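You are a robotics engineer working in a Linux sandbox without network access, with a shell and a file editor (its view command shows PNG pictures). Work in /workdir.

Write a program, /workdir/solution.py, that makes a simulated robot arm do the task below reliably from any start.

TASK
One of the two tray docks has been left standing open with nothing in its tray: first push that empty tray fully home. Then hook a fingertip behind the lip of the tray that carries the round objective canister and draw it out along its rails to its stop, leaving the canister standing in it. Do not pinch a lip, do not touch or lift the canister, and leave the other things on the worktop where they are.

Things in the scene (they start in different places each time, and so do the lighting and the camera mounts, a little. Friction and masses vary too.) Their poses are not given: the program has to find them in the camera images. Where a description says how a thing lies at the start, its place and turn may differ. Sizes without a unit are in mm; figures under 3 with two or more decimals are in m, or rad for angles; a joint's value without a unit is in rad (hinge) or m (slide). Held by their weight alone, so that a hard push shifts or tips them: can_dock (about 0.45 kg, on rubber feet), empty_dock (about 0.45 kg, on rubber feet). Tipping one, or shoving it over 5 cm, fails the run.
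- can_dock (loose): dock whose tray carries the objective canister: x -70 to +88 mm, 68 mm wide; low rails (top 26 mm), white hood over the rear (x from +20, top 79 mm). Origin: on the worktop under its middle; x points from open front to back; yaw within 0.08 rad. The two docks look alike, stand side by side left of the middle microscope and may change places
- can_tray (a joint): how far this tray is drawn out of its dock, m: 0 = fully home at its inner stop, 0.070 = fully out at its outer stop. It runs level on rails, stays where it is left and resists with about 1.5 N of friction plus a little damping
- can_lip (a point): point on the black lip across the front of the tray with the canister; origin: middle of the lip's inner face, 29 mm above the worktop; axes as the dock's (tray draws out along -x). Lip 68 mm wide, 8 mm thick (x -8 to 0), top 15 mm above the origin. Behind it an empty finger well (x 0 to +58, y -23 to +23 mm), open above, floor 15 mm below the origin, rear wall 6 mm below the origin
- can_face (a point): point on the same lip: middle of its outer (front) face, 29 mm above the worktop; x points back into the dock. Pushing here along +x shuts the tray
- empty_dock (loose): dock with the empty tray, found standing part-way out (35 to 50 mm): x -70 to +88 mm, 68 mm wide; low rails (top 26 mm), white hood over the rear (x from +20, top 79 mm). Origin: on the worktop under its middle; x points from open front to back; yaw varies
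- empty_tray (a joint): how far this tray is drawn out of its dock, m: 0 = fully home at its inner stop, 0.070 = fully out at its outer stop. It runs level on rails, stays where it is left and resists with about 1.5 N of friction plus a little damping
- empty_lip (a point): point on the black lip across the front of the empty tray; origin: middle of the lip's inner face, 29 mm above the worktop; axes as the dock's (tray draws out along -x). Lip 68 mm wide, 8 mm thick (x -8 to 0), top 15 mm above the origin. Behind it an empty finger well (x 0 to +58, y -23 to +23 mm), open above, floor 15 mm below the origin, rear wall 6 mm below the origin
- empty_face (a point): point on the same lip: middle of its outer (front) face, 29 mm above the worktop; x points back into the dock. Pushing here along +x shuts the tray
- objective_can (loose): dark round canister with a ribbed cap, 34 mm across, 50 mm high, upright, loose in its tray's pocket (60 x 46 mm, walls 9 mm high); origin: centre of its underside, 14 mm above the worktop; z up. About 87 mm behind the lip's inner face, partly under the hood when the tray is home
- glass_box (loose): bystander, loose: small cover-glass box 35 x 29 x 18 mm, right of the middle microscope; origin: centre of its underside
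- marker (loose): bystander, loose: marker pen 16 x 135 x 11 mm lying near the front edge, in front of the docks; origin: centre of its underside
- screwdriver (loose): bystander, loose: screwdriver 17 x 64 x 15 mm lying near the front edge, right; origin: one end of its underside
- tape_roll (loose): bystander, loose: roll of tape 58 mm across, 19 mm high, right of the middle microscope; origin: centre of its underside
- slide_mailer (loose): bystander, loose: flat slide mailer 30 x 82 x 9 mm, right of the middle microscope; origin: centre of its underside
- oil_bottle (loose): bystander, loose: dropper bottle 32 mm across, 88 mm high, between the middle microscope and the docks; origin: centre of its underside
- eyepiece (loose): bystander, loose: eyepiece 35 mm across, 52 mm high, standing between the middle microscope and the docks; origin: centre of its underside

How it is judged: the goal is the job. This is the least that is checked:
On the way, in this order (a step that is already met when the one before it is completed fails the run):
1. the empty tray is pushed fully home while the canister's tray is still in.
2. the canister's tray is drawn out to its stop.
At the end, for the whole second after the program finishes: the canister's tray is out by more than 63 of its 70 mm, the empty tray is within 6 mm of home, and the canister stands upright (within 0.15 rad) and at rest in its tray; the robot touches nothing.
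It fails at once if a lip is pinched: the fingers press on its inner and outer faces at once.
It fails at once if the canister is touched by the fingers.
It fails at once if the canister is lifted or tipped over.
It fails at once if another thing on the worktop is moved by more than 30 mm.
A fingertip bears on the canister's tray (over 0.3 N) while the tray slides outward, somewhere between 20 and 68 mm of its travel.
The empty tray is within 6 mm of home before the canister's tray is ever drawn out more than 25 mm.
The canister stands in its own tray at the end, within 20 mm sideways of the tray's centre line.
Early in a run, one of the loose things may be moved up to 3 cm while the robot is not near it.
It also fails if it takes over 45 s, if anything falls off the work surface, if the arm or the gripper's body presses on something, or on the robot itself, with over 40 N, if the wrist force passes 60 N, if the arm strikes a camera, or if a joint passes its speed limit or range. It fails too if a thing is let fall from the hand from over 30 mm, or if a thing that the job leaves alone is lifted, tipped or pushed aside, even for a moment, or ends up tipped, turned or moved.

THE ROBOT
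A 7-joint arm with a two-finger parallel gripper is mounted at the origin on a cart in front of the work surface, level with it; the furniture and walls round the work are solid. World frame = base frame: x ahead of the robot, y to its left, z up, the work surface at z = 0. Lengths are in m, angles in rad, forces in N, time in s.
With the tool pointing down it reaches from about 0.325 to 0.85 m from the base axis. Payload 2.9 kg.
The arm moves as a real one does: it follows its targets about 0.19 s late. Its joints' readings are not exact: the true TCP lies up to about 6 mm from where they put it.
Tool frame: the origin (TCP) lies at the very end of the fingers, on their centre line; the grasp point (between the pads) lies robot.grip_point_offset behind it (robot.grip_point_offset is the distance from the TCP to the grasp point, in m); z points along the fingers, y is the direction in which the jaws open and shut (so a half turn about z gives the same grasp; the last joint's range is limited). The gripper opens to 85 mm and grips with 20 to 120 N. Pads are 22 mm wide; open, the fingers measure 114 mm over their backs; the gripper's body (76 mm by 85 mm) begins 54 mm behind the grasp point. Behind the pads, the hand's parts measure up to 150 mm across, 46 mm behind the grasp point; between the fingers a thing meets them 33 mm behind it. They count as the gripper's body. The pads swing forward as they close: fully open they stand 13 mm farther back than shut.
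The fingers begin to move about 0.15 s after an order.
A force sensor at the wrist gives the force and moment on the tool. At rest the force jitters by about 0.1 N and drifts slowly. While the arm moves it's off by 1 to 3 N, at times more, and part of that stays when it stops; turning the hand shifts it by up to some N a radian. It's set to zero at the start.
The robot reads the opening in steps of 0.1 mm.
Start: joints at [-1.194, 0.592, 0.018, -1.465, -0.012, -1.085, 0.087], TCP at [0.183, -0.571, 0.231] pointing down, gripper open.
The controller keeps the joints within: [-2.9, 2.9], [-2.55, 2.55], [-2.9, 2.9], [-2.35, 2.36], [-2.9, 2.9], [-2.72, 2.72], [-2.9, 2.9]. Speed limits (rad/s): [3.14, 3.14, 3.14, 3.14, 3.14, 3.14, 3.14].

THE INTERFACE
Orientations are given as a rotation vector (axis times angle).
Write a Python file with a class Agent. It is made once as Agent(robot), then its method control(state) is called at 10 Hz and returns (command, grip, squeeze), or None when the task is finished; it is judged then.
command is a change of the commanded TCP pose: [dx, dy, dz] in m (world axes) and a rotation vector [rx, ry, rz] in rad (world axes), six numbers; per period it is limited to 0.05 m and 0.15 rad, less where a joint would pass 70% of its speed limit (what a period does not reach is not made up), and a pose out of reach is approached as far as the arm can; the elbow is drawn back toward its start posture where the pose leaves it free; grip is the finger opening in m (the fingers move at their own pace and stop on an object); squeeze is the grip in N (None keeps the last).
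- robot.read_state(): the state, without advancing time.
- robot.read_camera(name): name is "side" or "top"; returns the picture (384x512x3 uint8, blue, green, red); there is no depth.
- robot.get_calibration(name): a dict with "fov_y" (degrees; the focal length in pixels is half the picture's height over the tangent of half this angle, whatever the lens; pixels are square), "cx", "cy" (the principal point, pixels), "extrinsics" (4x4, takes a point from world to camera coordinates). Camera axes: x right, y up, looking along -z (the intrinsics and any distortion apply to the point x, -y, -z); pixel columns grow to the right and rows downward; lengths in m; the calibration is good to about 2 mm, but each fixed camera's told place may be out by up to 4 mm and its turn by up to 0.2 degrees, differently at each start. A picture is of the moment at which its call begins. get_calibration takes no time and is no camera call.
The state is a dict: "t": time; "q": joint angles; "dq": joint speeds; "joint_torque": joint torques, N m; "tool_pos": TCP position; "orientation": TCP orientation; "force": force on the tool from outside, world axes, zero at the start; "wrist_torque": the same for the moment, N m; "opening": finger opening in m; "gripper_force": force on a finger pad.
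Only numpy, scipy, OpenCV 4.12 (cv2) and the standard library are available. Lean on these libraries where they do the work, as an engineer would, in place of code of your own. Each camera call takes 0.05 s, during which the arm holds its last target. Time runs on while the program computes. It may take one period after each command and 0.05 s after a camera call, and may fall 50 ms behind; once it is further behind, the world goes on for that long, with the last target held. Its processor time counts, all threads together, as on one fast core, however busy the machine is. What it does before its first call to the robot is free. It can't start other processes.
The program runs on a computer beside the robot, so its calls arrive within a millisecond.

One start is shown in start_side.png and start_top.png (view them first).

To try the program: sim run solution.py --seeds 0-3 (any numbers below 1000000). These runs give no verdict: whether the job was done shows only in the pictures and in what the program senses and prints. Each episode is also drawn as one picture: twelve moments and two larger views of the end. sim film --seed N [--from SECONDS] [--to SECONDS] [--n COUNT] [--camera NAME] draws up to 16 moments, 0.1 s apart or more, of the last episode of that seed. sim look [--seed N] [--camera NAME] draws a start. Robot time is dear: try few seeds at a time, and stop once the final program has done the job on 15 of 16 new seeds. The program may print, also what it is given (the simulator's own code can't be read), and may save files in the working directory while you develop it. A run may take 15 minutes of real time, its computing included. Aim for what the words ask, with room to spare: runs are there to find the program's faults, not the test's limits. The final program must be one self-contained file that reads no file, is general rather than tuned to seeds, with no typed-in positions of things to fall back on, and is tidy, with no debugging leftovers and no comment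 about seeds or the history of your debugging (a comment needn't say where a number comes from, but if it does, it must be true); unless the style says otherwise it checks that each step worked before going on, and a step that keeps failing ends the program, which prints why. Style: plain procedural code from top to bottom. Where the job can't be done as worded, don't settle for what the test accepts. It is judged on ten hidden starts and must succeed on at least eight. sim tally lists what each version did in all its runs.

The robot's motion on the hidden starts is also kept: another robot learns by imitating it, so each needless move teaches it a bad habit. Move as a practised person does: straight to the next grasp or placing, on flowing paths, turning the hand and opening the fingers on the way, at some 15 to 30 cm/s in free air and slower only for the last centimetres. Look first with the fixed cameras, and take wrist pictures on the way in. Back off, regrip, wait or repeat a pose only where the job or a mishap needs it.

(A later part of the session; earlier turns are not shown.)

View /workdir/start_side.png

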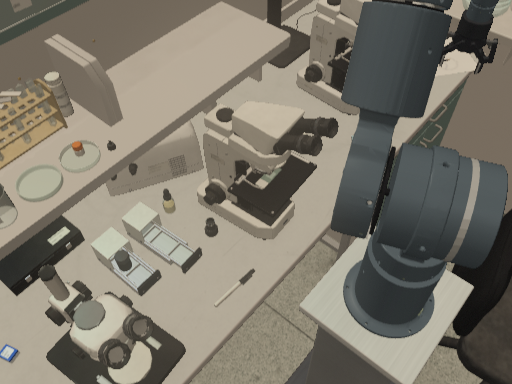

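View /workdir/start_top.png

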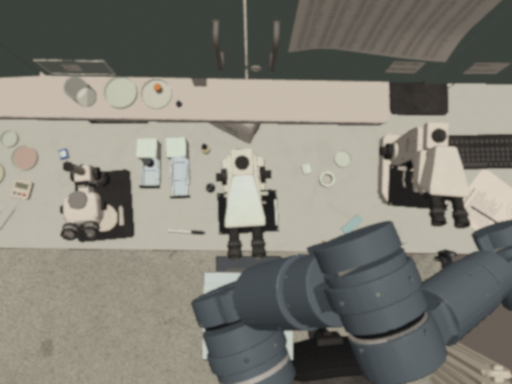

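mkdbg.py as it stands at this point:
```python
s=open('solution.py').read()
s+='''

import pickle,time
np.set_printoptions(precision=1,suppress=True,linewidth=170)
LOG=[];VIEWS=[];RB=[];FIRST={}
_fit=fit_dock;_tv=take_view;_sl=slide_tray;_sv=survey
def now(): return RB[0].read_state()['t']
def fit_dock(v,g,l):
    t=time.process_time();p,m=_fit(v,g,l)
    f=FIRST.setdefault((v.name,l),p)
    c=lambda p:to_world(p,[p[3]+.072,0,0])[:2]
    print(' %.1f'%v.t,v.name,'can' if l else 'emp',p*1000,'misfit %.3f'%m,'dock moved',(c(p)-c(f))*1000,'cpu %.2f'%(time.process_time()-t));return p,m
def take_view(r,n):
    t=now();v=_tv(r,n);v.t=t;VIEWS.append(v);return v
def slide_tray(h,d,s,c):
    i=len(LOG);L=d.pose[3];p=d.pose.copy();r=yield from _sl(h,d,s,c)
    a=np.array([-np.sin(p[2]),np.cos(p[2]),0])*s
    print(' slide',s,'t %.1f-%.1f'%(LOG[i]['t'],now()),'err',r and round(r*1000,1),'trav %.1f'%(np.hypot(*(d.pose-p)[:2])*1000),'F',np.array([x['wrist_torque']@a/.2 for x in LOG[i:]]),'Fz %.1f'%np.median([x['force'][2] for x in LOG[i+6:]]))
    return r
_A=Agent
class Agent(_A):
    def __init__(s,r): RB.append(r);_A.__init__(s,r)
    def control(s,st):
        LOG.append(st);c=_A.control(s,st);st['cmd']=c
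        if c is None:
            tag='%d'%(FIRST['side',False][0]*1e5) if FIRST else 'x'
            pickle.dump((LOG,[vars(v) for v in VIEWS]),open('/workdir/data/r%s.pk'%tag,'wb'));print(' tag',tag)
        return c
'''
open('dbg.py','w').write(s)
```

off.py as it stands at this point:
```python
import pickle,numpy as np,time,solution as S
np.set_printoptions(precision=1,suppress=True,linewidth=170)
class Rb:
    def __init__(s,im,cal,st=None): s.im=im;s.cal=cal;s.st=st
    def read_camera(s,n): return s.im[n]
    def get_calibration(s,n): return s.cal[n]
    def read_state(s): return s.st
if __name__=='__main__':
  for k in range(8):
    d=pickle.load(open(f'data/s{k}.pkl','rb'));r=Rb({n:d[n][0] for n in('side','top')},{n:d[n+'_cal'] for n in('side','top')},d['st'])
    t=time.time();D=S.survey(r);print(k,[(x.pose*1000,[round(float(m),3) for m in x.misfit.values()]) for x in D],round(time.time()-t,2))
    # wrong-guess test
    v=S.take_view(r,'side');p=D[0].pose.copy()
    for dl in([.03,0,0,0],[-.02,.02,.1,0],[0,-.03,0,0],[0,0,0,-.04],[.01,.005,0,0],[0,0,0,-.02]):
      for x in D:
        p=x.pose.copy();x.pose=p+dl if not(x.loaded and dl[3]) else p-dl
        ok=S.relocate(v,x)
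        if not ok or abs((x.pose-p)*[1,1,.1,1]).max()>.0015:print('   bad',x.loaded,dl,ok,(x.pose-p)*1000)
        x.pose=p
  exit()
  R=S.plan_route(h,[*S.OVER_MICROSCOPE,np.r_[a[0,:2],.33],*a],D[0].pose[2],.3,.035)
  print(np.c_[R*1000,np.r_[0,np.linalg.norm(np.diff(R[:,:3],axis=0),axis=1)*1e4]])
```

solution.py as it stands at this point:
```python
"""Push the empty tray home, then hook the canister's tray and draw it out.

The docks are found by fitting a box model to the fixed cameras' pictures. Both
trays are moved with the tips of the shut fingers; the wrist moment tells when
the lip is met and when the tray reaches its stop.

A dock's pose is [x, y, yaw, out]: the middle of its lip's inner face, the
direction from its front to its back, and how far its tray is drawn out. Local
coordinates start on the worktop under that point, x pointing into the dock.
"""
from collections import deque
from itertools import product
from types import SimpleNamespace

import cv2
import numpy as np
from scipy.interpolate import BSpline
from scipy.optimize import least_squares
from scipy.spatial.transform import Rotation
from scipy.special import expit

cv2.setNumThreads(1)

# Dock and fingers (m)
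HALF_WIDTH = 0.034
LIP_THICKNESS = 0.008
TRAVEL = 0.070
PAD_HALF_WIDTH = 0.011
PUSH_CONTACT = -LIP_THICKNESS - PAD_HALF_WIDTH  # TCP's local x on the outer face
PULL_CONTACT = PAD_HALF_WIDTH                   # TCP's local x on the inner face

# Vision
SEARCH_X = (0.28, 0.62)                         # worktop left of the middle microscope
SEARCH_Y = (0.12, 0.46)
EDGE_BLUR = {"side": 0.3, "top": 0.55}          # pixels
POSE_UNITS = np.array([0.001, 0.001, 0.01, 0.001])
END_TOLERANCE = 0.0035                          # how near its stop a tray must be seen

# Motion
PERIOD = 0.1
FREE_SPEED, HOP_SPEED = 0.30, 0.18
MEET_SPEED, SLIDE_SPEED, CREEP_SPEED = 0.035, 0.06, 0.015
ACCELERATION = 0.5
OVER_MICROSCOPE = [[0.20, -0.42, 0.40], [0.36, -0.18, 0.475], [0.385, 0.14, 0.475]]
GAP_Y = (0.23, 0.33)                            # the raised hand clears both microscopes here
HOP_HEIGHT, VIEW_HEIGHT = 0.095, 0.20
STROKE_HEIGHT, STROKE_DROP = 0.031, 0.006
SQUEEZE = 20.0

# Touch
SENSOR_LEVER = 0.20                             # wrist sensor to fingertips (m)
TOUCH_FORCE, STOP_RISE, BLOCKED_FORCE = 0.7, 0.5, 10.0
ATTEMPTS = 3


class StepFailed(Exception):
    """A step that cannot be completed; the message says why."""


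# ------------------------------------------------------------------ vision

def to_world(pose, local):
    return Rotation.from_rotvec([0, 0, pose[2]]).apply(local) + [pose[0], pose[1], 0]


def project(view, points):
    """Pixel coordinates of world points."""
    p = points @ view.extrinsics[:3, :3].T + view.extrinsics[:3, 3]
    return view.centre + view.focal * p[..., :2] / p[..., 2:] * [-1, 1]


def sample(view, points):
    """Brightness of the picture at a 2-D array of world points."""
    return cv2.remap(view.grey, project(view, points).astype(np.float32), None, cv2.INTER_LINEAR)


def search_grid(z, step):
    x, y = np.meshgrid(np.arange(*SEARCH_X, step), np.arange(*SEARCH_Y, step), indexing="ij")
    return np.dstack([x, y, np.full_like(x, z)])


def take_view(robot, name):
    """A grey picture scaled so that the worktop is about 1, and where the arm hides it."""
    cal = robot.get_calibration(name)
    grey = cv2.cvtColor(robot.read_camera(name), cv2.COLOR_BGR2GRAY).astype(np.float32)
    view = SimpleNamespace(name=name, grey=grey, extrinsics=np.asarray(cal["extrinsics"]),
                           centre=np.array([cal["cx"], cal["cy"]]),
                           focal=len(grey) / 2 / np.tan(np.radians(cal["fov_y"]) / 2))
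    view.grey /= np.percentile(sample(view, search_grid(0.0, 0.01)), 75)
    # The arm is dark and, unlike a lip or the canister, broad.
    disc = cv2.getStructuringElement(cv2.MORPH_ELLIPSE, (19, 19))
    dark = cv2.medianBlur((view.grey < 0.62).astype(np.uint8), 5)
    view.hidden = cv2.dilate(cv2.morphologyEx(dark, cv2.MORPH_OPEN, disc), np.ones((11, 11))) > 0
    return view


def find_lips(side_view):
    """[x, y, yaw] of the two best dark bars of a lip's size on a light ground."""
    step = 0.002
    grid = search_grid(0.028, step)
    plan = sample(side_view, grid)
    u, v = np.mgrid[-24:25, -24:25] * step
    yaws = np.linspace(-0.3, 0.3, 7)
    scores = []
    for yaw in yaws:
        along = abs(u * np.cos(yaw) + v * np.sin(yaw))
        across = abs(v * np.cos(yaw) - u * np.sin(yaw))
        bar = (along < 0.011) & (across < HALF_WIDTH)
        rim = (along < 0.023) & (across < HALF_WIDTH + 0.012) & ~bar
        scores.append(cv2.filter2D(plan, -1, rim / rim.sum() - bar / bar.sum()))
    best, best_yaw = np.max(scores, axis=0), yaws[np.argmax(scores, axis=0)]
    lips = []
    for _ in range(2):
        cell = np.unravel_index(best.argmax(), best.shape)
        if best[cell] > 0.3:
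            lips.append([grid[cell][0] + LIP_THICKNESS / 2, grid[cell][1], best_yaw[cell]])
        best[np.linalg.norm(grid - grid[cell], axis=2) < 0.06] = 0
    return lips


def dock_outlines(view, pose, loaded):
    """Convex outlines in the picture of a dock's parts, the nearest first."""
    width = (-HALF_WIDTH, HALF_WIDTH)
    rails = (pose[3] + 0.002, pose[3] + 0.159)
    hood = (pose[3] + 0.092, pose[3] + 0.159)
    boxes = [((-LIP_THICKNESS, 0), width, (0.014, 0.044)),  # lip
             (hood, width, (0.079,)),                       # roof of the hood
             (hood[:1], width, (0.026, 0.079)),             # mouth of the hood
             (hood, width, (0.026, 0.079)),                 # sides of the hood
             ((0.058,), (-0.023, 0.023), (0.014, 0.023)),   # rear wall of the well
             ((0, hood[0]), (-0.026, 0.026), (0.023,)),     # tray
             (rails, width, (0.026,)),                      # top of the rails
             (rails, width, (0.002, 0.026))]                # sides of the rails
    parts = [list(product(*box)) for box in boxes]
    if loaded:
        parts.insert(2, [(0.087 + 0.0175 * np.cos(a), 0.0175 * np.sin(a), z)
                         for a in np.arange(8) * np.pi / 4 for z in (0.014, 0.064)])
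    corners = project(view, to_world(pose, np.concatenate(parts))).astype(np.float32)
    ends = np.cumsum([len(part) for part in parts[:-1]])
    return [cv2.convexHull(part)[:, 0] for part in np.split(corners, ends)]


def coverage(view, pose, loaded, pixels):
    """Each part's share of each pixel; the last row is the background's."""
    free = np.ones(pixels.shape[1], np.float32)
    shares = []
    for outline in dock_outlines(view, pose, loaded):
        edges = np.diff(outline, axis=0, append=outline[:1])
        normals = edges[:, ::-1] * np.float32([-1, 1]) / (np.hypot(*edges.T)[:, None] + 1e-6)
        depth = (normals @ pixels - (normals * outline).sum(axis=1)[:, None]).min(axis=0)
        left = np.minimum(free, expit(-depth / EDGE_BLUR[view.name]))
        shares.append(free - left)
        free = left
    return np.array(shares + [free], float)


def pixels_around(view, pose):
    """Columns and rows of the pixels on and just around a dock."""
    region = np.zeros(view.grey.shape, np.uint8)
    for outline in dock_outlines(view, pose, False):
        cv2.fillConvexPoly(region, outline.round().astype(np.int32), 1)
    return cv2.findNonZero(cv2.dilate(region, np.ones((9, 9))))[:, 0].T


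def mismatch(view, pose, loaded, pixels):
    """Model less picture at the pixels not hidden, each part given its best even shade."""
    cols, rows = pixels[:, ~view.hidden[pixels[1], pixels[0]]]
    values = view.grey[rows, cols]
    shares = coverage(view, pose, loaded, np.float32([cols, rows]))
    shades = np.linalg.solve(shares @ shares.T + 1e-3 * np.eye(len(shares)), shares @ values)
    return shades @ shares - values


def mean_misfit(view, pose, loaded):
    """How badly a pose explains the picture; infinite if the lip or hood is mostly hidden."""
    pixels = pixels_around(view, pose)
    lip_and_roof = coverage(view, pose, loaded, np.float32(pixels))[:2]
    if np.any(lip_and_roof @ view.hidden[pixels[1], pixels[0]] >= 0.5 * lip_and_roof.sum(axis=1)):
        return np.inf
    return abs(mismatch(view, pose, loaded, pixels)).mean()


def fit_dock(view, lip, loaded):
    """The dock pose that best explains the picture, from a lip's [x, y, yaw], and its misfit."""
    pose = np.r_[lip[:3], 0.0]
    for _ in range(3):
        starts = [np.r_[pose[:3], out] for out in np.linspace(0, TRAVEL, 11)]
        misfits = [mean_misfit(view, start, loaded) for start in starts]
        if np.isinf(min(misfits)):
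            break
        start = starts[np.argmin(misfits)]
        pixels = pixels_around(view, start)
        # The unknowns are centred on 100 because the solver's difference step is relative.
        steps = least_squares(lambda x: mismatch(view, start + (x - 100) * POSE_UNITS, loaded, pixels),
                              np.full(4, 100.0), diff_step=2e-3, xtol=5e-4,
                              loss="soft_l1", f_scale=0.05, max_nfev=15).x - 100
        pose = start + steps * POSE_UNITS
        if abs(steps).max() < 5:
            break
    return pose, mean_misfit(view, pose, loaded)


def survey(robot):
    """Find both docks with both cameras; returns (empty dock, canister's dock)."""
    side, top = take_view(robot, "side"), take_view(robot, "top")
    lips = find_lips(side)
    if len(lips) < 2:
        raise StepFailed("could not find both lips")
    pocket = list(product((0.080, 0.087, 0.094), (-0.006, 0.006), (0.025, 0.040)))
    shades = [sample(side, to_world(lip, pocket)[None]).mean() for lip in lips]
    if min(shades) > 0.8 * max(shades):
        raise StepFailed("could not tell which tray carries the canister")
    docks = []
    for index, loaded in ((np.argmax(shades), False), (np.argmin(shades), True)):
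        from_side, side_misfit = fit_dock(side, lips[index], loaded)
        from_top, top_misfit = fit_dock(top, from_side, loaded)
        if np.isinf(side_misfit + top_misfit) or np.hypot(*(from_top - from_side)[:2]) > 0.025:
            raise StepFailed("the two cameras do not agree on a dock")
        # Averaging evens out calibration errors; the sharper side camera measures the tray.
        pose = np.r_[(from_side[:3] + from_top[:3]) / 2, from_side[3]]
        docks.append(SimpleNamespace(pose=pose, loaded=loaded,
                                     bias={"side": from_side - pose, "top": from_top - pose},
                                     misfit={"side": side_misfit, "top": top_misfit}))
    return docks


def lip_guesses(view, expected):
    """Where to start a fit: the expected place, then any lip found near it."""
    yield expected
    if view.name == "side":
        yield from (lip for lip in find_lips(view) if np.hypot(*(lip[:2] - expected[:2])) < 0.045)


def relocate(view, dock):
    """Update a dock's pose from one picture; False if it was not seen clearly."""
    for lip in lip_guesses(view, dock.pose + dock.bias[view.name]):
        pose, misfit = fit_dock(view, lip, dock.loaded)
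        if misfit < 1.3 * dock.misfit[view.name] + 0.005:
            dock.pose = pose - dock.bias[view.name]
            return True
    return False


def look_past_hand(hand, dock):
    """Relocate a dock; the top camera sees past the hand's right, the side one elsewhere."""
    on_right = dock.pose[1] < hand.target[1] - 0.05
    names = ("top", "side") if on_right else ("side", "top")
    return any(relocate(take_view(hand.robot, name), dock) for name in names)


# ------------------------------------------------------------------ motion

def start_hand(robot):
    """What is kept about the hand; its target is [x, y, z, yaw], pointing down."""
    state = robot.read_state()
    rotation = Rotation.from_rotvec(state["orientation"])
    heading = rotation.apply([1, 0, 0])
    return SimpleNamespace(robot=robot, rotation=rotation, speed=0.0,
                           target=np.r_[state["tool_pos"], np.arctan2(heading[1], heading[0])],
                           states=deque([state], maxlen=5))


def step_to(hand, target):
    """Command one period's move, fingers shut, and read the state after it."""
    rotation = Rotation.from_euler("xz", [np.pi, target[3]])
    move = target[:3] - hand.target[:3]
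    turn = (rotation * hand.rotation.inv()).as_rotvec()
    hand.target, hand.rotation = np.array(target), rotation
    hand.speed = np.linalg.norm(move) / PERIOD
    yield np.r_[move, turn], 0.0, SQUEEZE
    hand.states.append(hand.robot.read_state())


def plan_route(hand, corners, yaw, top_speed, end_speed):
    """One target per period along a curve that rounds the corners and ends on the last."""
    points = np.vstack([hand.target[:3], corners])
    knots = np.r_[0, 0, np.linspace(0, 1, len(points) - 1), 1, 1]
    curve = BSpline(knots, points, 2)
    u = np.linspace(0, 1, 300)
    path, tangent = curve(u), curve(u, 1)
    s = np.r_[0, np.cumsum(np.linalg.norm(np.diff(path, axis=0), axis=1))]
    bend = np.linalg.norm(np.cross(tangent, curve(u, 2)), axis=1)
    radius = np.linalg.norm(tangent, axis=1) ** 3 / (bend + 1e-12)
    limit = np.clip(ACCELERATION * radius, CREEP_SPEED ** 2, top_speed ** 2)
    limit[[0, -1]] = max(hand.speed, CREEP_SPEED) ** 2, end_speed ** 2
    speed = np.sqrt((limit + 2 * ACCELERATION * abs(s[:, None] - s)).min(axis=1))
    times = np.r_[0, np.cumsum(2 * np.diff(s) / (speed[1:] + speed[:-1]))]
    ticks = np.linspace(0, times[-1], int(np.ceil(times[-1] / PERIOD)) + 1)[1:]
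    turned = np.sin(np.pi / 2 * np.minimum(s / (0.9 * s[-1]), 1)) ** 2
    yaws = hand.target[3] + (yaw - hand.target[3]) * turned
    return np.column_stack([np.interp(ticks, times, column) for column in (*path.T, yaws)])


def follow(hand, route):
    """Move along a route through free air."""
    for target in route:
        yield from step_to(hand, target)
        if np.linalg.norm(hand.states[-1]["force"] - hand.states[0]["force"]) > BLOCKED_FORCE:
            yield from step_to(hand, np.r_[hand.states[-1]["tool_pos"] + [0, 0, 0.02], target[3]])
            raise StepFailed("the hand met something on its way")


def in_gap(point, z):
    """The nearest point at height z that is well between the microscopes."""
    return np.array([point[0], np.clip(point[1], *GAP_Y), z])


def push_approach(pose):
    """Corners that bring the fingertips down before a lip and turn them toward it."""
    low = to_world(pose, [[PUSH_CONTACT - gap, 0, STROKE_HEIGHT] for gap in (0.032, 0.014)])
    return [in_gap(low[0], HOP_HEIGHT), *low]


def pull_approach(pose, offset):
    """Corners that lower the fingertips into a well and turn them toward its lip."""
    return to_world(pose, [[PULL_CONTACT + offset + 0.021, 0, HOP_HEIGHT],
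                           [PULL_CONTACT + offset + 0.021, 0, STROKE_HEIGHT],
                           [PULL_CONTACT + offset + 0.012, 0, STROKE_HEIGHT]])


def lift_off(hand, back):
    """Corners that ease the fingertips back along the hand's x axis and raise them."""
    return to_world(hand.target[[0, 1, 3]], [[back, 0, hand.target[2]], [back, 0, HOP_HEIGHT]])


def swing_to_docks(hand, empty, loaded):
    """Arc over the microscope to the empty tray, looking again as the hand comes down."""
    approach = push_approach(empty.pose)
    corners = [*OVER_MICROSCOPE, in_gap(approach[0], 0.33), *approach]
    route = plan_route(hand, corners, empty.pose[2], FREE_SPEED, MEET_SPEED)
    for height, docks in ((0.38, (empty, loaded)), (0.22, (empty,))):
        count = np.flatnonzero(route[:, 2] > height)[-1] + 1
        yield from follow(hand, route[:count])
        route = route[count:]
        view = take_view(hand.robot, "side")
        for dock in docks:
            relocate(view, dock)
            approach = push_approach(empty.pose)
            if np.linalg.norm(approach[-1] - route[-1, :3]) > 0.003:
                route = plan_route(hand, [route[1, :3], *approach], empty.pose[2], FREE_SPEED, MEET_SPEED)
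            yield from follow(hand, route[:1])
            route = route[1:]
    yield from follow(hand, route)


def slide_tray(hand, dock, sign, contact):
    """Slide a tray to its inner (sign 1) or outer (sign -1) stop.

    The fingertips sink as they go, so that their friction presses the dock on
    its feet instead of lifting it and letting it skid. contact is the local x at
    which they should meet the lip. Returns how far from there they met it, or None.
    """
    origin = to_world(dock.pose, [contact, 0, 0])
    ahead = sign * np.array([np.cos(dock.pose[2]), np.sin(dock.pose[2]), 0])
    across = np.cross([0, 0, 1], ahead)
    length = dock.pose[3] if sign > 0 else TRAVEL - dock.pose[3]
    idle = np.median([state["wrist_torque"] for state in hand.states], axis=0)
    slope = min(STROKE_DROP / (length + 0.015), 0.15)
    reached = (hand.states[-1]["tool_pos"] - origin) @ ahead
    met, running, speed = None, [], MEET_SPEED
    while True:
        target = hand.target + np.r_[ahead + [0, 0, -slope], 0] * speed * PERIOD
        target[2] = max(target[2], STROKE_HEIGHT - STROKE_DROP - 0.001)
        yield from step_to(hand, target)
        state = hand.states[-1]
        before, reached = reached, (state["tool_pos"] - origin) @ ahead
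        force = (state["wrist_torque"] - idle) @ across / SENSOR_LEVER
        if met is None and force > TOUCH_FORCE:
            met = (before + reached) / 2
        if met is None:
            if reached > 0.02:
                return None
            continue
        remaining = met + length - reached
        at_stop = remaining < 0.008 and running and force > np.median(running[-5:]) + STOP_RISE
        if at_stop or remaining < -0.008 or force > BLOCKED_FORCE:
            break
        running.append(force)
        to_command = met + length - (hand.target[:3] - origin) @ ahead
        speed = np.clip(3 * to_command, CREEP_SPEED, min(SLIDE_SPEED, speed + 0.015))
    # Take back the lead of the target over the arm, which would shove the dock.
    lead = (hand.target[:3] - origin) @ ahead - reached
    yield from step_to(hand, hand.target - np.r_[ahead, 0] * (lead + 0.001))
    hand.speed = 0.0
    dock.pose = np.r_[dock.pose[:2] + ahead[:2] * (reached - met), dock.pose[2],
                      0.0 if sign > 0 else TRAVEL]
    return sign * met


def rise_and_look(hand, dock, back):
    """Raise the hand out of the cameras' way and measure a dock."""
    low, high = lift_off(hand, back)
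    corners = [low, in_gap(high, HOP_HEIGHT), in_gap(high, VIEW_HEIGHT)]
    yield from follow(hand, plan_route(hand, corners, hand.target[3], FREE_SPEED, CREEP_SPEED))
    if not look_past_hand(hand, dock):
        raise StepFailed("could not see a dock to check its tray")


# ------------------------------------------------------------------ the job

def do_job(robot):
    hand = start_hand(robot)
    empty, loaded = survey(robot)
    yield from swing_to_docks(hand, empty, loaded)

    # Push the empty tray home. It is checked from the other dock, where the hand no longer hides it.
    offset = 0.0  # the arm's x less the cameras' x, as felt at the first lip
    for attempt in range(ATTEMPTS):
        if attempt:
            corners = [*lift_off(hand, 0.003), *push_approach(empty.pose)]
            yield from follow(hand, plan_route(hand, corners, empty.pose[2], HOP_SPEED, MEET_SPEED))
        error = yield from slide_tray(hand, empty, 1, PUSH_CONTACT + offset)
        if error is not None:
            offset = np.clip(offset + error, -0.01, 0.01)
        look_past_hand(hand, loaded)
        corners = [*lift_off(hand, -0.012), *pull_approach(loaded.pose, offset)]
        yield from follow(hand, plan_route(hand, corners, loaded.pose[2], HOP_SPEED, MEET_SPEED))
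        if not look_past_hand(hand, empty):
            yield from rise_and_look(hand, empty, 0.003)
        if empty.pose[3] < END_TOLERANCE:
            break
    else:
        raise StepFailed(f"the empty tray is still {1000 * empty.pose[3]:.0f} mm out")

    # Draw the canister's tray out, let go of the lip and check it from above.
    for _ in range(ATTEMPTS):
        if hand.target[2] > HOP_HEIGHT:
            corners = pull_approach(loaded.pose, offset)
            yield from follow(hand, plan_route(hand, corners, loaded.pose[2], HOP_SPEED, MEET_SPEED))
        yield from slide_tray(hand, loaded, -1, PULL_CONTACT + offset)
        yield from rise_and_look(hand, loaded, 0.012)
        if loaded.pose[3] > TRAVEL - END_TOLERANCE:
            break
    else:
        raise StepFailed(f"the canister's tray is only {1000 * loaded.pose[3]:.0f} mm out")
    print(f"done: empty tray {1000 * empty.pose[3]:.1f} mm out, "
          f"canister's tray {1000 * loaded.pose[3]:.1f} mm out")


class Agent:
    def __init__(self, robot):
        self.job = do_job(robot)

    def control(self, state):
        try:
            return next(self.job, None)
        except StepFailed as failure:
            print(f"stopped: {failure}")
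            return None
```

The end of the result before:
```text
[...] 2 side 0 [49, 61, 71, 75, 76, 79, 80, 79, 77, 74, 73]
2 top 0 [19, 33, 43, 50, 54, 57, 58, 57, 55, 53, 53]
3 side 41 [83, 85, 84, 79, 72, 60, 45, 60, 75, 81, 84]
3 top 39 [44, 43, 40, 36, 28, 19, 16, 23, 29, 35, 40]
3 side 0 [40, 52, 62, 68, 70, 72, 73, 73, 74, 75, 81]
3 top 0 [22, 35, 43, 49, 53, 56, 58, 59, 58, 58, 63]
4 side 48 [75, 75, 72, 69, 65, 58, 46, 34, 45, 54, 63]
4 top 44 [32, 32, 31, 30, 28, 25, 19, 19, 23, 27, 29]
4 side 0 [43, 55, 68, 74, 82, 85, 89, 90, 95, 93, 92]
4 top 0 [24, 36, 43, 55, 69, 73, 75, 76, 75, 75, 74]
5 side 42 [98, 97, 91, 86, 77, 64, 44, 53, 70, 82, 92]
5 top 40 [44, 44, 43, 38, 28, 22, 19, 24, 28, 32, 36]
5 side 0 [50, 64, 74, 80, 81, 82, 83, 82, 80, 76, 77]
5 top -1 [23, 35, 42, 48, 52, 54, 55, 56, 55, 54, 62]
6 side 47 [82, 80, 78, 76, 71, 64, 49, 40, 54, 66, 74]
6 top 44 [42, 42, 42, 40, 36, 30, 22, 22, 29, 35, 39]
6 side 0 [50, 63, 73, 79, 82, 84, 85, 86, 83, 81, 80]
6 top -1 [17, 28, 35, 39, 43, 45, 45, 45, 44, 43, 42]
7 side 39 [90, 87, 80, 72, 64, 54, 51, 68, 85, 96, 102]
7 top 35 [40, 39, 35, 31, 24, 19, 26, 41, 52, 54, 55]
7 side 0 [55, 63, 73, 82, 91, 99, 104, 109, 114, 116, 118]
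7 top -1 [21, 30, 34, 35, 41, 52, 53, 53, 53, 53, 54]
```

```bash
cd /workdir; python - <<'E'
s=open('solution.py').read()
a=s.index("def lip_guesses(");b=s.index("def look_past_hand(")
s=s[:a]+'''def relocate(view, dock):
    """Update a dock's pose from one picture; False if it was not seen clearly."""
    guess = dock.pose + dock.bias[view.name]
    if view.name == "side" and not lip_is_there(view, guess):
        lips = find_lips(view)
        guess = next((lip for lip in lips if np.hypot(*(lip[:2] - guess[:2])) < 0.045), guess)
    pose, misfit = fit_dock(view, guess, dock.loaded)
    if misfit > 2 * dock.misfit[view.name] + 0.01 or not lip_is_there(view, pose):
        return False
    dock.pose = pose - dock.bias[view.name]
    return True


def lip_is_there(view, pose):
    """Whether the picture is dark all along the top of the lip of a dock in this pose."""
    ridge = [[-LIP_THICKNESS / 2, y, 0.042] for y in np.linspace(-0.026, 0.026, 9)]
    return sample(view, to_world(pose, ridge)[None]).max() < 0.7


'''+s[b:]
s=s.replace("np.linspace(0, TRAVEL, 11)","np.linspace(0, TRAVEL, 8)")
open('solution.py','w').write(s)
E
cat > off3.py <<'E'
from off import *
for k in range(8):
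    d=pickle.load(open(f'data/s{k}.pkl','rb'));r=Rb({n:d[n][0] for n in('side','top')},{n:d[n+'_cal'] for n in('side','top')},d['st'])
    for x in S.survey(r):
      for n in('side','top'):
        v=S.take_view(r,n);p=x.pose+x.bias[n];o=''
        for a in np.arange(8)*np.pi/4:
          for R in(.012,.03):
            p0=x.pose.copy();x.pose=p0+[R*np.cos(a),R*np.sin(a),0,0];ok=S.relocate(v,x)
            o+='.' if ok and abs((x.pose-p0)*[1,1,.1,1]).max()<.002 else 'X' if ok else 'n';x.pose=p0
        print(k,n,S.sample(v,S.to_world(p,[[-.004,y,.042] for y in np.linspace(-.026,.026,9)])[None]).max().round(2),o)
E
OMP_NUM_THREADS=1 python off.py;OMP_NUM_THREADS=1 python off3.py
```

```text
0 [(array([425.7, 349.9,  33.5,  43.4]), [0.036, 0.022]), (array([459.2, 253.9, -77.1,  -0.7]), [0.046, 0.023])] 0.33
1 [(array([423.7, 337.8, 125. ,  46.4]), [0.034, 0.02]), (array([469.6, 247.4, -63.1,   0.6]), [0.037, 0.02])] 0.37
2 [(array([373.4, 223.4,  21. ,  45.6]), [0.049, 0.018]), (array([378.7, 330.8,  11.7,   0.3]), [0.052, 0.019])] 0.22
3 [(array([ 372.1,  249.9, -123.6,   41.6]), [0.045, 0.016]), (array([430.3, 336.1,  66.4,   0. ]), [0.041, 0.022])] 0.33
4 [(array([406.4, 246.5, -48.3,  48.5]), [0.034, 0.018]), (array([477.2, 365.2, -71.6,  -0.8]), [0.045, 0.024])] 0.25
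5 [(array([ 422.6,  262.1, -123.1,   42.9]), [0.044, 0.019]), (array([430.4, 350.5, -37.8,  -0.5]), [0.053, 0.022])] 0.29
6 [(array([398.7, 352.9,  -0.6,  47.2]), [0.039, 0.02]), (array([395.8, 251.7, -45.2,  -0.3]), [0.051, 0.016])] 0.4
7 [(array([455.5, 346. ,   7.5,  39.4]), [0.049, 0.02]), (array([474.5, 249.2, -18.2,   0.7]), [0.055, 0.021])] 0.23
0 side 0.17 ................
0 top 0.57 ...n.......n.n.n
0 side 0.16 ................
0 top 0.61 .n.n...n.n.n...n
1 side 0.14 ................
1 top 0.55 .n.n...n.n.n...n
1 side 0.14 ................
1 top 0.54 .n.n.....n.....n
2 side 0.22 ................
2 top 0.63 ...n...n.n.n...n
2 side 0.25 ................
2 top 0.62 .n.n.....n...n.n
3 side 0.17 ................
3 top 0.63 .n.n...n.n.n...n
3 side 0.17 ................
3 top 0.55 .n.n...........n
4 side 0.36 ................
4 top 0.58 .n.n...n.n.n...n
4 side 0.36 ................
4 top 0.56 .n.n...X.n.....n
5 side 0.28 ................
5 top 0.57 .n.n.n.n.n.n...n
5 side 0.28 ................
5 top 0.56 .n.n.....n.n.n.n
6 side 0.24 ................
6 top 0.52 .n.n...n.n.n.n.n
6 side 0.24 ................
6 top 0.61 .n.n.....n.....n
7 side 0.19 ................
7 top 0.62 .n.n...n.n.n...n
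7 side 0.18 ................
7 top 0.58 .n.n.n...n.....n
```

```bash
cd /workdir; sed -i 's/\.max() < 0.7$/.max() < 0.76/' solution.py; python mkdbg.py; sim run dbg.py --seeds 2-4
```

```text
seed 2: ran (14.35 s, 0.2 s of it while the program computed)
  peaks (forces smoothed over 0.04 s; joint_speed as a share of its limit): {'wrist_N': 5.62, 'joint_speed': 0.23}
  printed:
     0.0 side emp [423.4 340.6 127.   46.4] misfit 0.034 dock moved [0. 0.] cpu 0.07
     0.1 top emp [424.  335.  123.1  43.4] misfit 0.020 dock moved [0. 0.] cpu 0.11
     0.0 side can [469.3 250.8 -62.6   0.6] misfit 0.037 dock moved [0. 0.] cpu 0.14
     0.1 top can [469.9 244.  -63.7  -1.3] misfit 0.020 dock moved [0. 0.] cpu 0.10
     3.8 side emp [423.4 340.6 127.   46.4] misfit 0.034 dock moved [0. 0.] cpu 0.08
     3.8 side can [469.3 250.8 -62.4   0.6] misfit 0.037 dock moved [0. 0.] cpu 0.04
     4.5 side emp [423.4 340.6 127.1  46.4] misfit 0.032 dock moved [0. 0.] cpu 0.05
     slide 1 t 5.6-7.3 err -7.6 trav 47.6 F [-0.1  0.   0.   1.5  1.7  1.7  1.8  2.   1.8  1.8  1.7  1.6  1.7  1.6  1.6  1.6  3.   3.8] Fz 1.0
     7.3 top can [469.9 244.1 -64.1  -1.2] misfit 0.021 dock moved [0. 0.] cpu 0.05
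     9.2 side emp [469.8 345.1 139.7   1.1] misfit 0.028 dock moved [ 1.3 -0.4] cpu 0.08
     slide -1 t 9.3-11.8 err 0.8 trav 75.9 F [-0.2  0.1 -0.   0.   1.8  1.7  1.8  1.9  1.8  1.8  1.8  1.9  1.8  1.8  1.7  1.6  1.5  1.5  1.5  1.5  1.5  1.5  1.5  1.5  2.5  2.4] Fz 0.5
     13.0 side can [391.9 256.9 -64.9  69.9] misfit 0.045 dock moved [-8.2  1.4] cpu 0.08
    done: empty tray 1.1 mm out, canister's tray 69.9 mm out
     tag 42339
seed 3: ran (14.36 s, 0.11 s of it while the program computed)
  peaks (forces smoothed over 0.04 s; joint_speed as a share of its limit): {'wrist_N': 8.16, 'joint_speed': 0.28}
  printed:
     0.0 side emp [373.9 224.6  19.7  45.6] misfit 0.049 dock moved [0. 0.] cpu 0.07
     0.1 top emp [372.8 222.2  22.4  43.2] misfit 0.018 dock moved [0. 0.] cpu 0.05
     0.0 side can [379.2 331.6  11.2   0.3] misfit 0.052 dock moved [0. 0.] cpu 0.07
     0.1 top can [378.1 330.   12.2  -0.8] misfit 0.019 dock moved [0. 0.] cpu 0.06
     3.6 side emp [373.9 224.6  19.9  45.6] misfit 0.049 dock moved [ 0. -0.] cpu 0.07
     3.6 side can [379.2 331.6  10.8   0.3] misfit 0.051 dock moved [ 0. -0.] cpu 0.05
     4.3 side emp [373.9 224.6  19.7  45.6] misfit 0.048 dock moved [-0. -0.] cpu 0.05
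     slide 1 t 5.4-7.2 err -1.2 trav 44.4 F [0.1 0.2 0.2 0.1 0.3 1.6 1.8 2.  2.  2.  2.  1.9 1.8 1.7 1.8 1.8 1.8 4.4 5.5] Fz 1.6
     7.2 side can [379.2 331.6  10.5   0.3] misfit 0.049 dock moved [-0. -0.] cpu 0.05
     9.1 top emp [419.4 221.5  38.7  -0.9] misfit 0.018 dock moved [ 2.5 -0.5] cpu 0.06
     slide -1 t 9.2-11.8 err 0.5 trav 77.4 F [-0.3 -0.2 -0.1 -0.2  1.2  1.7  1.7  1.8  1.7  1.7  1.7  1.7  1.6  1.6  1.5  1.4  1.4  1.4  1.4  1.4  1.4  1.4  1.4  1.3  1.4  2.7  2.4] Fz 0.2
     13.0 side can [302.7 331.8   3.4  70.4] misfit 0.051 dock moved [-6.4 -0.1] cpu 0.07
    done: empty tray 1.5 mm out, canister's tray 70.4 mm out
     tag 37392
seed 4: ran (14.87 s, 0.12 s of it while the program computed)
  peaks (forces smoothed over 0.04 s; joint_speed as a share of its limit): {'wrist_N': 5.55, 'joint_speed': 0.26}
  printed:
     0.0 side emp [407.  244.9 -45.3  48.5] misfit 0.034 dock moved [0. 0.] cpu 0.09
     0.1 top emp [405.8 248.  -51.4  46.5] misfit 0.018 dock moved [0. 0.] cpu 0.05
     0.0 side can [477.6 363.4 -65.5  -0.8] misfit 0.045 dock moved [0. 0.] cpu 0.07
     0.1 top can [476.8 367.  -77.9  -0.8] misfit 0.024 dock moved [0. 0.] cpu 0.06
     3.5 side emp [407.  244.9 -45.4  48.5] misfit 0.034 dock moved [-0. -0.] cpu 0.05
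     3.5 side can [477.6 363.4 -65.3  -0.8] misfit 0.045 dock moved [-0.  0.] cpu 0.06
     4.2 side emp [407.  244.9 -45.3  48.5] misfit 0.032 dock moved [-0. -0.] cpu 0.06
     slide 1 t 5.3-7.3 err -1.3 trav 50.2 F [-0.9 -0.6 -0.5 -0.6 -0.6  1.1  1.1  1.2  1.3  1.2  1.2  1.1  1.   0.9  0.9  0.9  1.   1.   1.   2.9  2.8] Fz 1.3
     7.3 side can [477.6 363.5 -65.   -0.9] misfit 0.043 dock moved [-0.1  0. ] cpu 0.06
     9.4 top emp [456.  243.2 -33.8  -0.7] misfit 0.018 dock moved [ 3.1 -1.1] cpu 0.04
     slide -1 t 9.5-12.2 err 0.6 trav 80.2 F [0.6 0.7 0.7 0.7 2.4 2.5 2.3 2.5 2.3 2.5 2.5 2.4 2.4 2.4 2.3 2.2 2.2 2.2 2.2 2.1 2.1 2.2 2.2 2.2 2.2 2.2 2.2 2.1] Fz 0.5
     13.5 side can [397.6 370.8 -76.5  67.9] misfit 0.055 dock moved [-11.6   1.3] cpu 0.06
    done: empty tray 1.3 mm out, canister's tray 67.9 mm out
     tag 40703
seed 2 drawn, picture: /workdir/pics/film_12_2.png
seed 3 drawn, picture: /workdir/pics/film_12_3.png
seed 4 drawn, picture: /workdir/pics/film_12_4.png
3 run
```

```bash
cd /workdir; cat > pl2.py <<'E'
import pickle,sys,numpy as np
np.set_printoptions(precision=2,suppress=True,linewidth=170)
L,V=pickle.load(open(f'data/r{sys.argv[1]}.pk','rb'))
p=L[0]['tool_pos'].copy()
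for s in L:
    if float(sys.argv[2])<s['t']<float(sys.argv[3]):print('%.2f'%s['t'],s['tool_pos']*1000,(p-s['tool_pos'])*1000,s['force'],s['wrist_torque']*5)
    if s['cmd']:p+=s['cmd'][0][:3]
E
python pl2.py 40703 4.8 13; echo; python pl2.py 42339 9 12.6
```

```bash
cd /workdir; sim film --seed 4 --from 9.3 --to 13 --n 12 --camera side
```

```text
4.83 [357.66 250.43 118.6 ] [ -2.19  -1.5  -53.63] [ 4.93 -1.66  0.68] [-0.22 -0.61  0.24]
4.92 [357.38 250.58  92.74] [ -0.63  -1.71 -44.5 ] [ 4.13 -1.43 -0.3 ] [-0.17 -0.59  0.22]
5.03 [357.52 250.63  71.57] [  3.52  -1.97 -34.28] [ 4.53 -0.82 -0.6 ] [-0.07 -0.71  0.22]
5.12 [356.25 247.66  54.9 ] [ 11.35   0.68 -22.87] [ 4.31 -1.07 -1.16] [-0.14 -0.6   0.22]
5.22 [359.15 245.34  44.28] [ 14.3    2.72 -13.28] [ 4.09 -2.06 -0.93] [-0.44 -0.35  0.21]
5.33 [367.45 248.03  38.51] [ 9.49 -0.14 -7.84] [ 4.83 -1.42 -0.16] [-0.17 -0.85  0.25]
5.42 [371.97 249.94  35.06] [ 8.47 -2.22 -4.72] [ 4.17 -1.43 -0.41] [-0.17 -0.64  0.19]
5.53 [376.09 251.1   33.23] [ 7.85 -3.54 -3.22] [ 4.08 -1.36 -0.56] [-0.16 -0.52  0.26]
5.62 [381.23 251.37  32.11] [ 6.21 -3.98 -2.43] [ 4.35 -1.6  -0.06] [-0.3  -0.62  0.18]
5.72 [384.92 250.14  31.23] [ 6.01 -2.92 -1.88] [ 4.5  -1.72  0.34] [-0.19 -0.63  0.22]
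5.83 [387.51 248.35  30.37] [ 6.91 -1.3  -1.35] [ 2.71 -0.98  1.29] [0.65 1.05 0.22]
5.92 [390.72 247.77  29.77] [ 8.7  -0.97 -1.22] [ 2.48 -0.94  1.01] [0.8  1.1  0.33]
6.03 [394.83 247.22  29.33] [10.58 -0.7  -1.35] [ 2.4  -0.64  1.28] [0.86 1.16 0.31]
6.12 [400.01 246.65  28.8 ] [11.4  -0.43 -1.39] [ 2.31 -0.9   1.07] [0.66 1.24 0.29]
6.22 [405.78 246.11  28.14] [11.62 -0.18 -1.3 ] [ 2.85 -0.56  1.8 ] [0.52 1.18 0.26]
6.33 [411.63 245.65  27.48] [10.91  0.04 -1.12] [ 2.25 -1.02  1.39] [0.39 1.2  0.26]
6.42 [417.18 245.27  26.89] [ 8.96  0.24 -0.87] [ 2.52 -1.07  1.1 ] [0.25 1.12 0.26]
6.53 [421.74 245.    26.43] [ 6.92  0.39 -0.65] [ 2.95 -1.22  1.38] [0.25 0.98 0.23]
6.62 [425.05 244.83  26.14] [ 5.38  0.47 -0.54] [ 2.79 -1.21  1.65] [0.08 0.93 0.24]
6.72 [427.43 244.74  26.01] [ 4.5   0.49 -0.54] [ 2.72 -1.27  1.47] [-0.07  0.91  0.29]
6.83 [429.57 244.6   25.94] [ 3.85  0.55 -0.61] [ 2.86 -0.6   1.15] [0.65 0.87 0.26]
6.92 [431.42 244.29  25.81] [ 3.5   0.8  -0.63] [ 3.09 -0.16  0.8 ] [1.09 0.9  0.31]
7.03 [433.16 243.72  25.65] [ 3.26  1.29 -0.61] [ 2.71 -0.29  0.71] [1.2  0.93 0.33]
7.12 [434.87 243.17  25.49] [ 3.05  1.77 -0.59] [ 2.9  -0.48  0.53] [1.14 0.95 0.35]
7.22 [436.19 242.49  25.32] [ 3.23  2.38 -0.57] [ 0.61 -0.59  3.57] [1.05 2.89 0.39]
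7.33 [437.46 241.95  25.19] [-2.15  3.12 -0.43] [ 1.27 -1.51  4.11] [-0.09  2.78  0.29]
7.47 [435.95 243.41  25.23] [-4.21  1.83  0.45] [ 4.07 -1.5   0.1 ] [-0.31 -0.5   0.2 ]
7.58 [434.15 244.89  25.42] [-6.95  0.57  5.88] [ 4.18 -1.73 -0.01] [-0.27 -0.6   0.2 ]
7.67 [430.67 245.84  25.61] [-6.36 -0.24 17.05] [ 5.22 -0.86 -0.27] [-0.09 -0.88  0.21]
7.78 [425.72 245.47  30.91] [-2.38  0.17 26.57] [ 4.76 -1.87 -1.03] [-0.09 -0.76  0.21]
7.88 [423.01 244.99  44.85] [ 1.16  1.83 24.25] [ 4.89 -1.62 -0.25] [-0.24 -0.5   0.23]
7.97 [422.01 244.92  60.07] [ 5.42  6.42 18.28] [ 4.29 -1.08 -0.05] [-0.2  -0.74  0.23]
8.07 [420.93 245.34  71.19] [12.63 14.52 14.75] [ 3.26 -2.89 -0.42] [-0.54 -0.29  0.19]
8.18 [426.28 252.07  80.32] [16.5  20.6  11.05] [ 3.86 -2.5   0.11] [-0.32 -0.54  0.23]
8.28 [433.05 260.93  87.47] [19.69 25.59  6.57] [ 3.93 -1.51 -0.56] [-0.36 -0.41  0.28]
8.38 [444.07 272.93  96.74] [18.75 27.58 -1.78] [ 3.56 -1.42  0.71] [-0.27 -0.74  0.26]
8.47 [454.58 285.67 101.3 ] [18.32 28.86 -6.57] [ 3.75 -1.61  0.34] [-0.33 -0.6   0.2 ]
8.57 [464.06 299.55 101.88] [18.89 28.94 -8.61] [ 3.37 -1.8  -0.35] [-0.29 -0.56  0.26]
8.68 [473.76 313.33 100.94] [ 19.06  28.88 -11.17] [ 4.39 -1.95 -0.01] [-0.24 -0.57  0.19]
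8.78 [483.75 327.14  98.88] [ 17.21  26.37 -15.27] [ 4.77 -1.3   0.46] [-0.25 -0.67  0.15]
8.88 [492.95 339.95  94.65] [ 12.73  20.12 -18.84] [ 4.54 -1.35  0.39] [-0.13 -0.77  0.19]
8.97 [499.81 349.61  87.93] [  7.91  13.28 -21.56] [ 4.99 -1.25  0.06] [-0.11 -0.68  0.21]
9.07 [503.93 355.83  78.69] [  3.7    7.24 -24.72] [ 4.89 -1.17  0.99] [-0.   -0.9   0.19]
9.18 [502.32 357.04  65.8 ] [  3.77   6.14 -24.81] [ 3.41 -1.71  0.69] [-0.3  -0.37  0.19]
9.28 [503.55 359.72  51.92] [ -0.63   3.69 -18.76] [ 5.   -2.18 -0.17] [-0.24 -0.78  0.22]
9.38 [503.59 363.47  41.07] [ -4.73   0.24 -10.07] [ 4.35 -1.63 -0.37] [-0.33 -0.57  0.21]
9.53 [499.59 367.56  33.58] [-4.22 -3.61 -2.82] [ 4.45 -1.54 -0.23] [-0.14 -0.61  0.22]
9.62 [496.69 366.36  32.1 ] [-4.81 -2.16 -1.59] [ 4.48 -1.44  0.31] [-0.17 -0.67  0.22]
9.72 [493.7  364.12  30.41] [-5.31  0.32 -0.14] [ 4.4  -1.66  0.05] [-0.35 -0.68  0.2 ]
9.82 [489.19 363.63  28.62] [-4.29  1.07  1.4 ] [ 4.39 -2.   -0.01] [-0.22 -0.64  0.24]
9.93 [485.6  363.41  27.17] [-4.19  1.53  2.6 ] [ 6.32 -1.35  1.86] [-0.12 -2.35  0.2 ]
10.03 [481.89 363.34  26.71] [-5.47  1.96  2.72] [ 5.88 -1.51 -0.73] [ 0.13 -2.51  0.19]
10.12 [477.79 363.75  27.61] [-7.36  1.98  1.4 ] [ 5.95 -1.53 -1.36] [-0.29 -2.31  0.23]
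10.22 [473.21 364.6   28.69] [-8.76  1.55 -0.1 ] [ 6.25 -1.39 -1.37] [-0.38 -2.47  0.21]
10.32 [467.6  365.42  29.07] [-9.14  1.17 -0.9 ] [ 5.92 -1.88 -2.06] [-0.37 -2.32  0.21]
10.43 [461.82 365.96  29.02] [-9.35  1.05 -1.27] [ 6.04 -1.96 -0.18] [-0.76 -2.43  0.16]
10.53 [456.17 366.41  28.88] [-9.68  1.03 -1.55] [ 5.96 -2.21  1.35] [-0.71 -2.41  0.16]
10.62 [450.12 366.98  28.4 ] [-9.61  0.88 -1.49] [ 5.98 -2.16  1.72] [-0.49 -2.42  0.17]
10.72 [443.99 367.48  27.85] [-9.47  0.81 -1.36] [ 5.77 -1.98  1.42] [-0.25 -2.44  0.12]
10.82 [437.93 367.9   27.33] [-8.73  0.77 -1.21] [ 6.15 -1.72  1.23] [-0.03 -2.45  0.19]
10.93 [432.14 368.3   26.89] [-6.67  0.63 -1.03] [ 5.99 -1.32  0.97] [ 0.09 -2.34  0.19]
11.03 [427.33 368.62  26.55] [-4.47  0.5  -0.88] [ 5.77 -1.05  1.26] [ 0.1  -2.25  0.17]
11.12 [423.9  368.84  26.31] [-2.87  0.42 -0.76] [ 5.72 -1.22  1.1 ] [ 0.32 -2.23  0.15]
11.22 [421.48 368.9   26.08] [-1.94  0.46 -0.64] [ 5.55 -1.15  0.98] [ 0.27 -2.2   0.15]
11.32 [419.66 368.88  25.89] [-1.61  0.59 -0.55] [ 5.63 -1.17  0.55] [ 0.28 -2.21  0.18]
11.43 [418.09 368.91  25.74] [-1.54  0.66 -0.5 ] [ 5.73 -1.09  0.68] [ 0.27 -2.16  0.15]
11.53 [416.55 369.    25.63] [-1.5   0.68 -0.5 ] [ 5.85 -1.11  0.23] [ 0.2  -2.14  0.18]
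11.62 [415.02 369.12  25.55] [-1.47  0.67 -0.52] [ 5.79 -1.28  0.44] [ 0.19 -2.26  0.19]
11.72 [413.49 369.23  25.46] [-1.43  0.67 -0.54] [ 5.97 -1.11  0.33] [ 0.09 -2.16  0.2 ]
11.82 [411.97 369.34  25.36] [-1.4   0.66 -0.55] [ 5.8  -1.3   0.43] [ 0.13 -2.21  0.19]
11.93 [410.46 369.45  25.26] [-1.4   0.66 -0.55] [ 5.63 -1.46  0.82] [ 0.06 -2.21  0.22]
12.03 [408.96 369.55  25.16] [-1.39  0.66 -0.55] [ 5.8  -1.6   0.14] [ 0.01 -2.21  0.19]
12.12 [407.45 369.67  25.05] [-1.38  0.65 -0.55] [ 5.77 -1.31 -0.01] [-0.03 -2.22  0.16]
12.22 [405.97 369.78  24.95] [ 2.52  0.37 -0.45] [ 5.55 -1.56 -0.07] [-0.11 -2.08  0.19]
12.32 [405.68 369.73  24.9 ] [ 6.14 -0.26  0.4 ] [ 4.74 -1.25  0.59] [-0.02 -1.06  0.22]
12.43 [405.76 369.73  24.95] [10.38 -3.26  5.17] [ 5.62 -1.82  0.02] [-0.71 -2.1   0.19]
12.53 [406.86 368.92  25.24] [12.19 -7.98 14.43] [ 3.85 -1.39 -1.06] [-0.03 -0.4   0.21]
12.62 [411.28 364.45  31.35] [  9.07 -11.21  21.97] [ 4.33 -1.53 -0.2 ] [-0.23 -0.7   0.21]
12.72 [415.71 359.42  42.95] [  4.75 -14.17  26.17] [ 3.54 -1.2  -1.05] [-0.31 -0.5   0.23]
12.82 [422.18 354.59  60.13] [ -1.72 -15.49  29.28] [ 4.91 -1.31 -0.26] [-0.23 -0.86  0.19]
12.93 [423.69 347.67  78.59] [ -3.23 -13.04  35.92] [ 3.98 -2.05 -0.28] [-0.44 -0.56  0.19]

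9.05 [493.45 247.57  51.87] [ -4.43  -1.32 -18.66] [-0.28  2.09 -0.03] [ 0.01  0.09 -0.06]
9.15 [494.26 246.66  41.18] [ -9.34  -0.15 -10.18] [ 1.04  2.01 -0.51] [ 0.13 -0.36 -0.05]
9.30 [487.1  243.6   32.61] [-5.66  3.13 -1.86] [-0.39  1.81 -0.59] [-0.2   0.17 -0.06]
9.40 [484.21 245.11  31.75] [-6.27  1.85 -1.25] [0.06 2.46 0.38] [-0.   -0.14 -0.02]
9.50 [479.73 245.71  30.25] [-5.28  1.47  0.  ] [-0.21  1.96 -0.35] [-0.1   0.02 -0.04]
9.60 [475.29 245.88  28.95] [-4.34  1.52  1.06] [-0.08  1.74 -0.27] [-0.04 -0.04 -0.09]
9.70 [472.05 246.03  28.09] [-4.59  1.59  1.67] [2.05 2.   2.07] [-0.01 -1.79 -0.06]
9.80 [467.64 246.13  27.17] [-5.17  1.82  2.23] [1.46 2.09 0.4 ] [ 0.13 -1.66 -0.1 ]
9.90 [463.61 246.54  27.81] [-7.13  1.78  1.16] [ 1.5   1.75 -1.76] [-0.36 -1.83 -0.05]
10.00 [459.11 247.28  28.71] [-8.62  1.42 -0.17] [ 1.35  1.97 -1.22] [-0.39 -1.88 -0.09]
10.10 [453.61 248.02  29.02] [-9.1   1.06 -0.9 ] [ 1.64  1.84 -1.99] [-0.3  -1.83 -0.09]
10.20 [447.88 248.49  28.95] [-9.36  0.98 -1.26] [1.29 1.29 0.56] [-0.58 -1.78 -0.08]
10.30 [442.21 248.92  28.75] [-9.67  0.93 -1.48] [1.96 1.51 1.45] [-0.46 -1.79 -0.09]
10.40 [436.14 249.43  28.25] [-9.6   0.8  -1.41] [1.3  2.01 1.64] [-0.26 -1.84 -0.08]
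10.50 [430.02 249.84  27.7 ] [-9.47  0.77 -1.29] [1.41 2.23 1.68] [-0.   -1.81 -0.1 ]
10.60 [423.96 250.2   27.2 ] [-8.23  0.71 -1.13] [1.4  2.39 1.23] [ 0.07 -1.78 -0.12]
10.70 [418.4  250.53  26.79] [-6.04  0.6  -0.96] [1.72 3.09 0.94] [ 0.25 -1.67 -0.09]
10.80 [414.04 250.8   26.49] [-4.04  0.49 -0.83] [1.1  2.44 1.01] [ 0.35 -1.6  -0.09]
10.90 [410.92 250.96  26.25] [-2.57  0.43 -0.71] [1.26 2.58 0.98] [ 0.39 -1.51 -0.08]
11.00 [408.68 251.    26.05] [-1.83  0.48 -0.61] [1.3  2.55 0.5 ] [ 0.31 -1.51 -0.12]
11.10 [406.95 251.    25.88] [-1.6   0.58 -0.55] [1.07 2.66 0.44] [ 0.32 -1.53 -0.04]
11.20 [405.38 251.07  25.75] [-1.53  0.61 -0.52] [1.35 2.79 0.62] [ 0.37 -1.55 -0.09]
11.30 [403.84 251.15  25.65] [-1.48  0.62 -0.53] [1.12 2.66 0.49] [ 0.34 -1.57 -0.11]
11.40 [402.31 251.25  25.55] [-1.45  0.62 -0.54] [1.37 2.43 0.38] [ 0.31 -1.54 -0.08]
11.50 [400.79 251.35  25.46] [-1.43  0.61 -0.55] [1.07 2.32 0.17] [ 0.26 -1.55 -0.06]
11.60 [399.28 251.45  25.36] [-1.41  0.6  -0.56] [1.12 2.46 0.08] [ 0.23 -1.55 -0.09]
11.70 [397.94 251.54  25.28] [-1.57  0.61 -0.59] [ 2.19  1.98 -0.31] [-0.34 -2.5  -0.03]
11.80 [396.58 251.58  25.22] [ 2.39  0.41 -0.53] [ 1.7   2.13 -0.1 ] [-0.31 -2.36 -0.05]
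11.90 [396.24 251.5   25.19] [6.34 0.26 0.45] [0.79 2.51 0.5 ] [ 0.3  -0.96 -0.06]
12.00 [396.24 251.38  25.25] [10.9   0.09  6.14] [0.63 2.54 0.45] [ 0.25 -0.76 -0.04]
12.10 [398.34 252.48  26.54] [11.67 -1.2  16.43] [-0.17  2.99 -1.  ] [ 0.21  0.02 -0.06]
12.20 [401.95 252.15  33.69] [ 9.   -0.93 25.92] [ 0.22  1.83 -0.62] [-0.04 -0.09 -0.04]
12.30 [405.76 251.7   47.16] [ 5.18 -0.48 33.79] [ 0.24  1.94 -0.38] [-0.1  -0.13 -0.08]
12.40 [407.84 250.92  65.27] [ 3.1   0.3  41.73] [-0.37  2.94 -0.18] [ 0.03  0.07 -0.02]
12.50 [409.49 248.63  87.64] [ 1.45  2.59 46.51] [ 0.25  0.76 -0.68] [-0.21 -0.09 -0.  ]
```

```text
picture: /workdir/pics/part_0_4.png
```

View /workdir/pics/part_0_4.png

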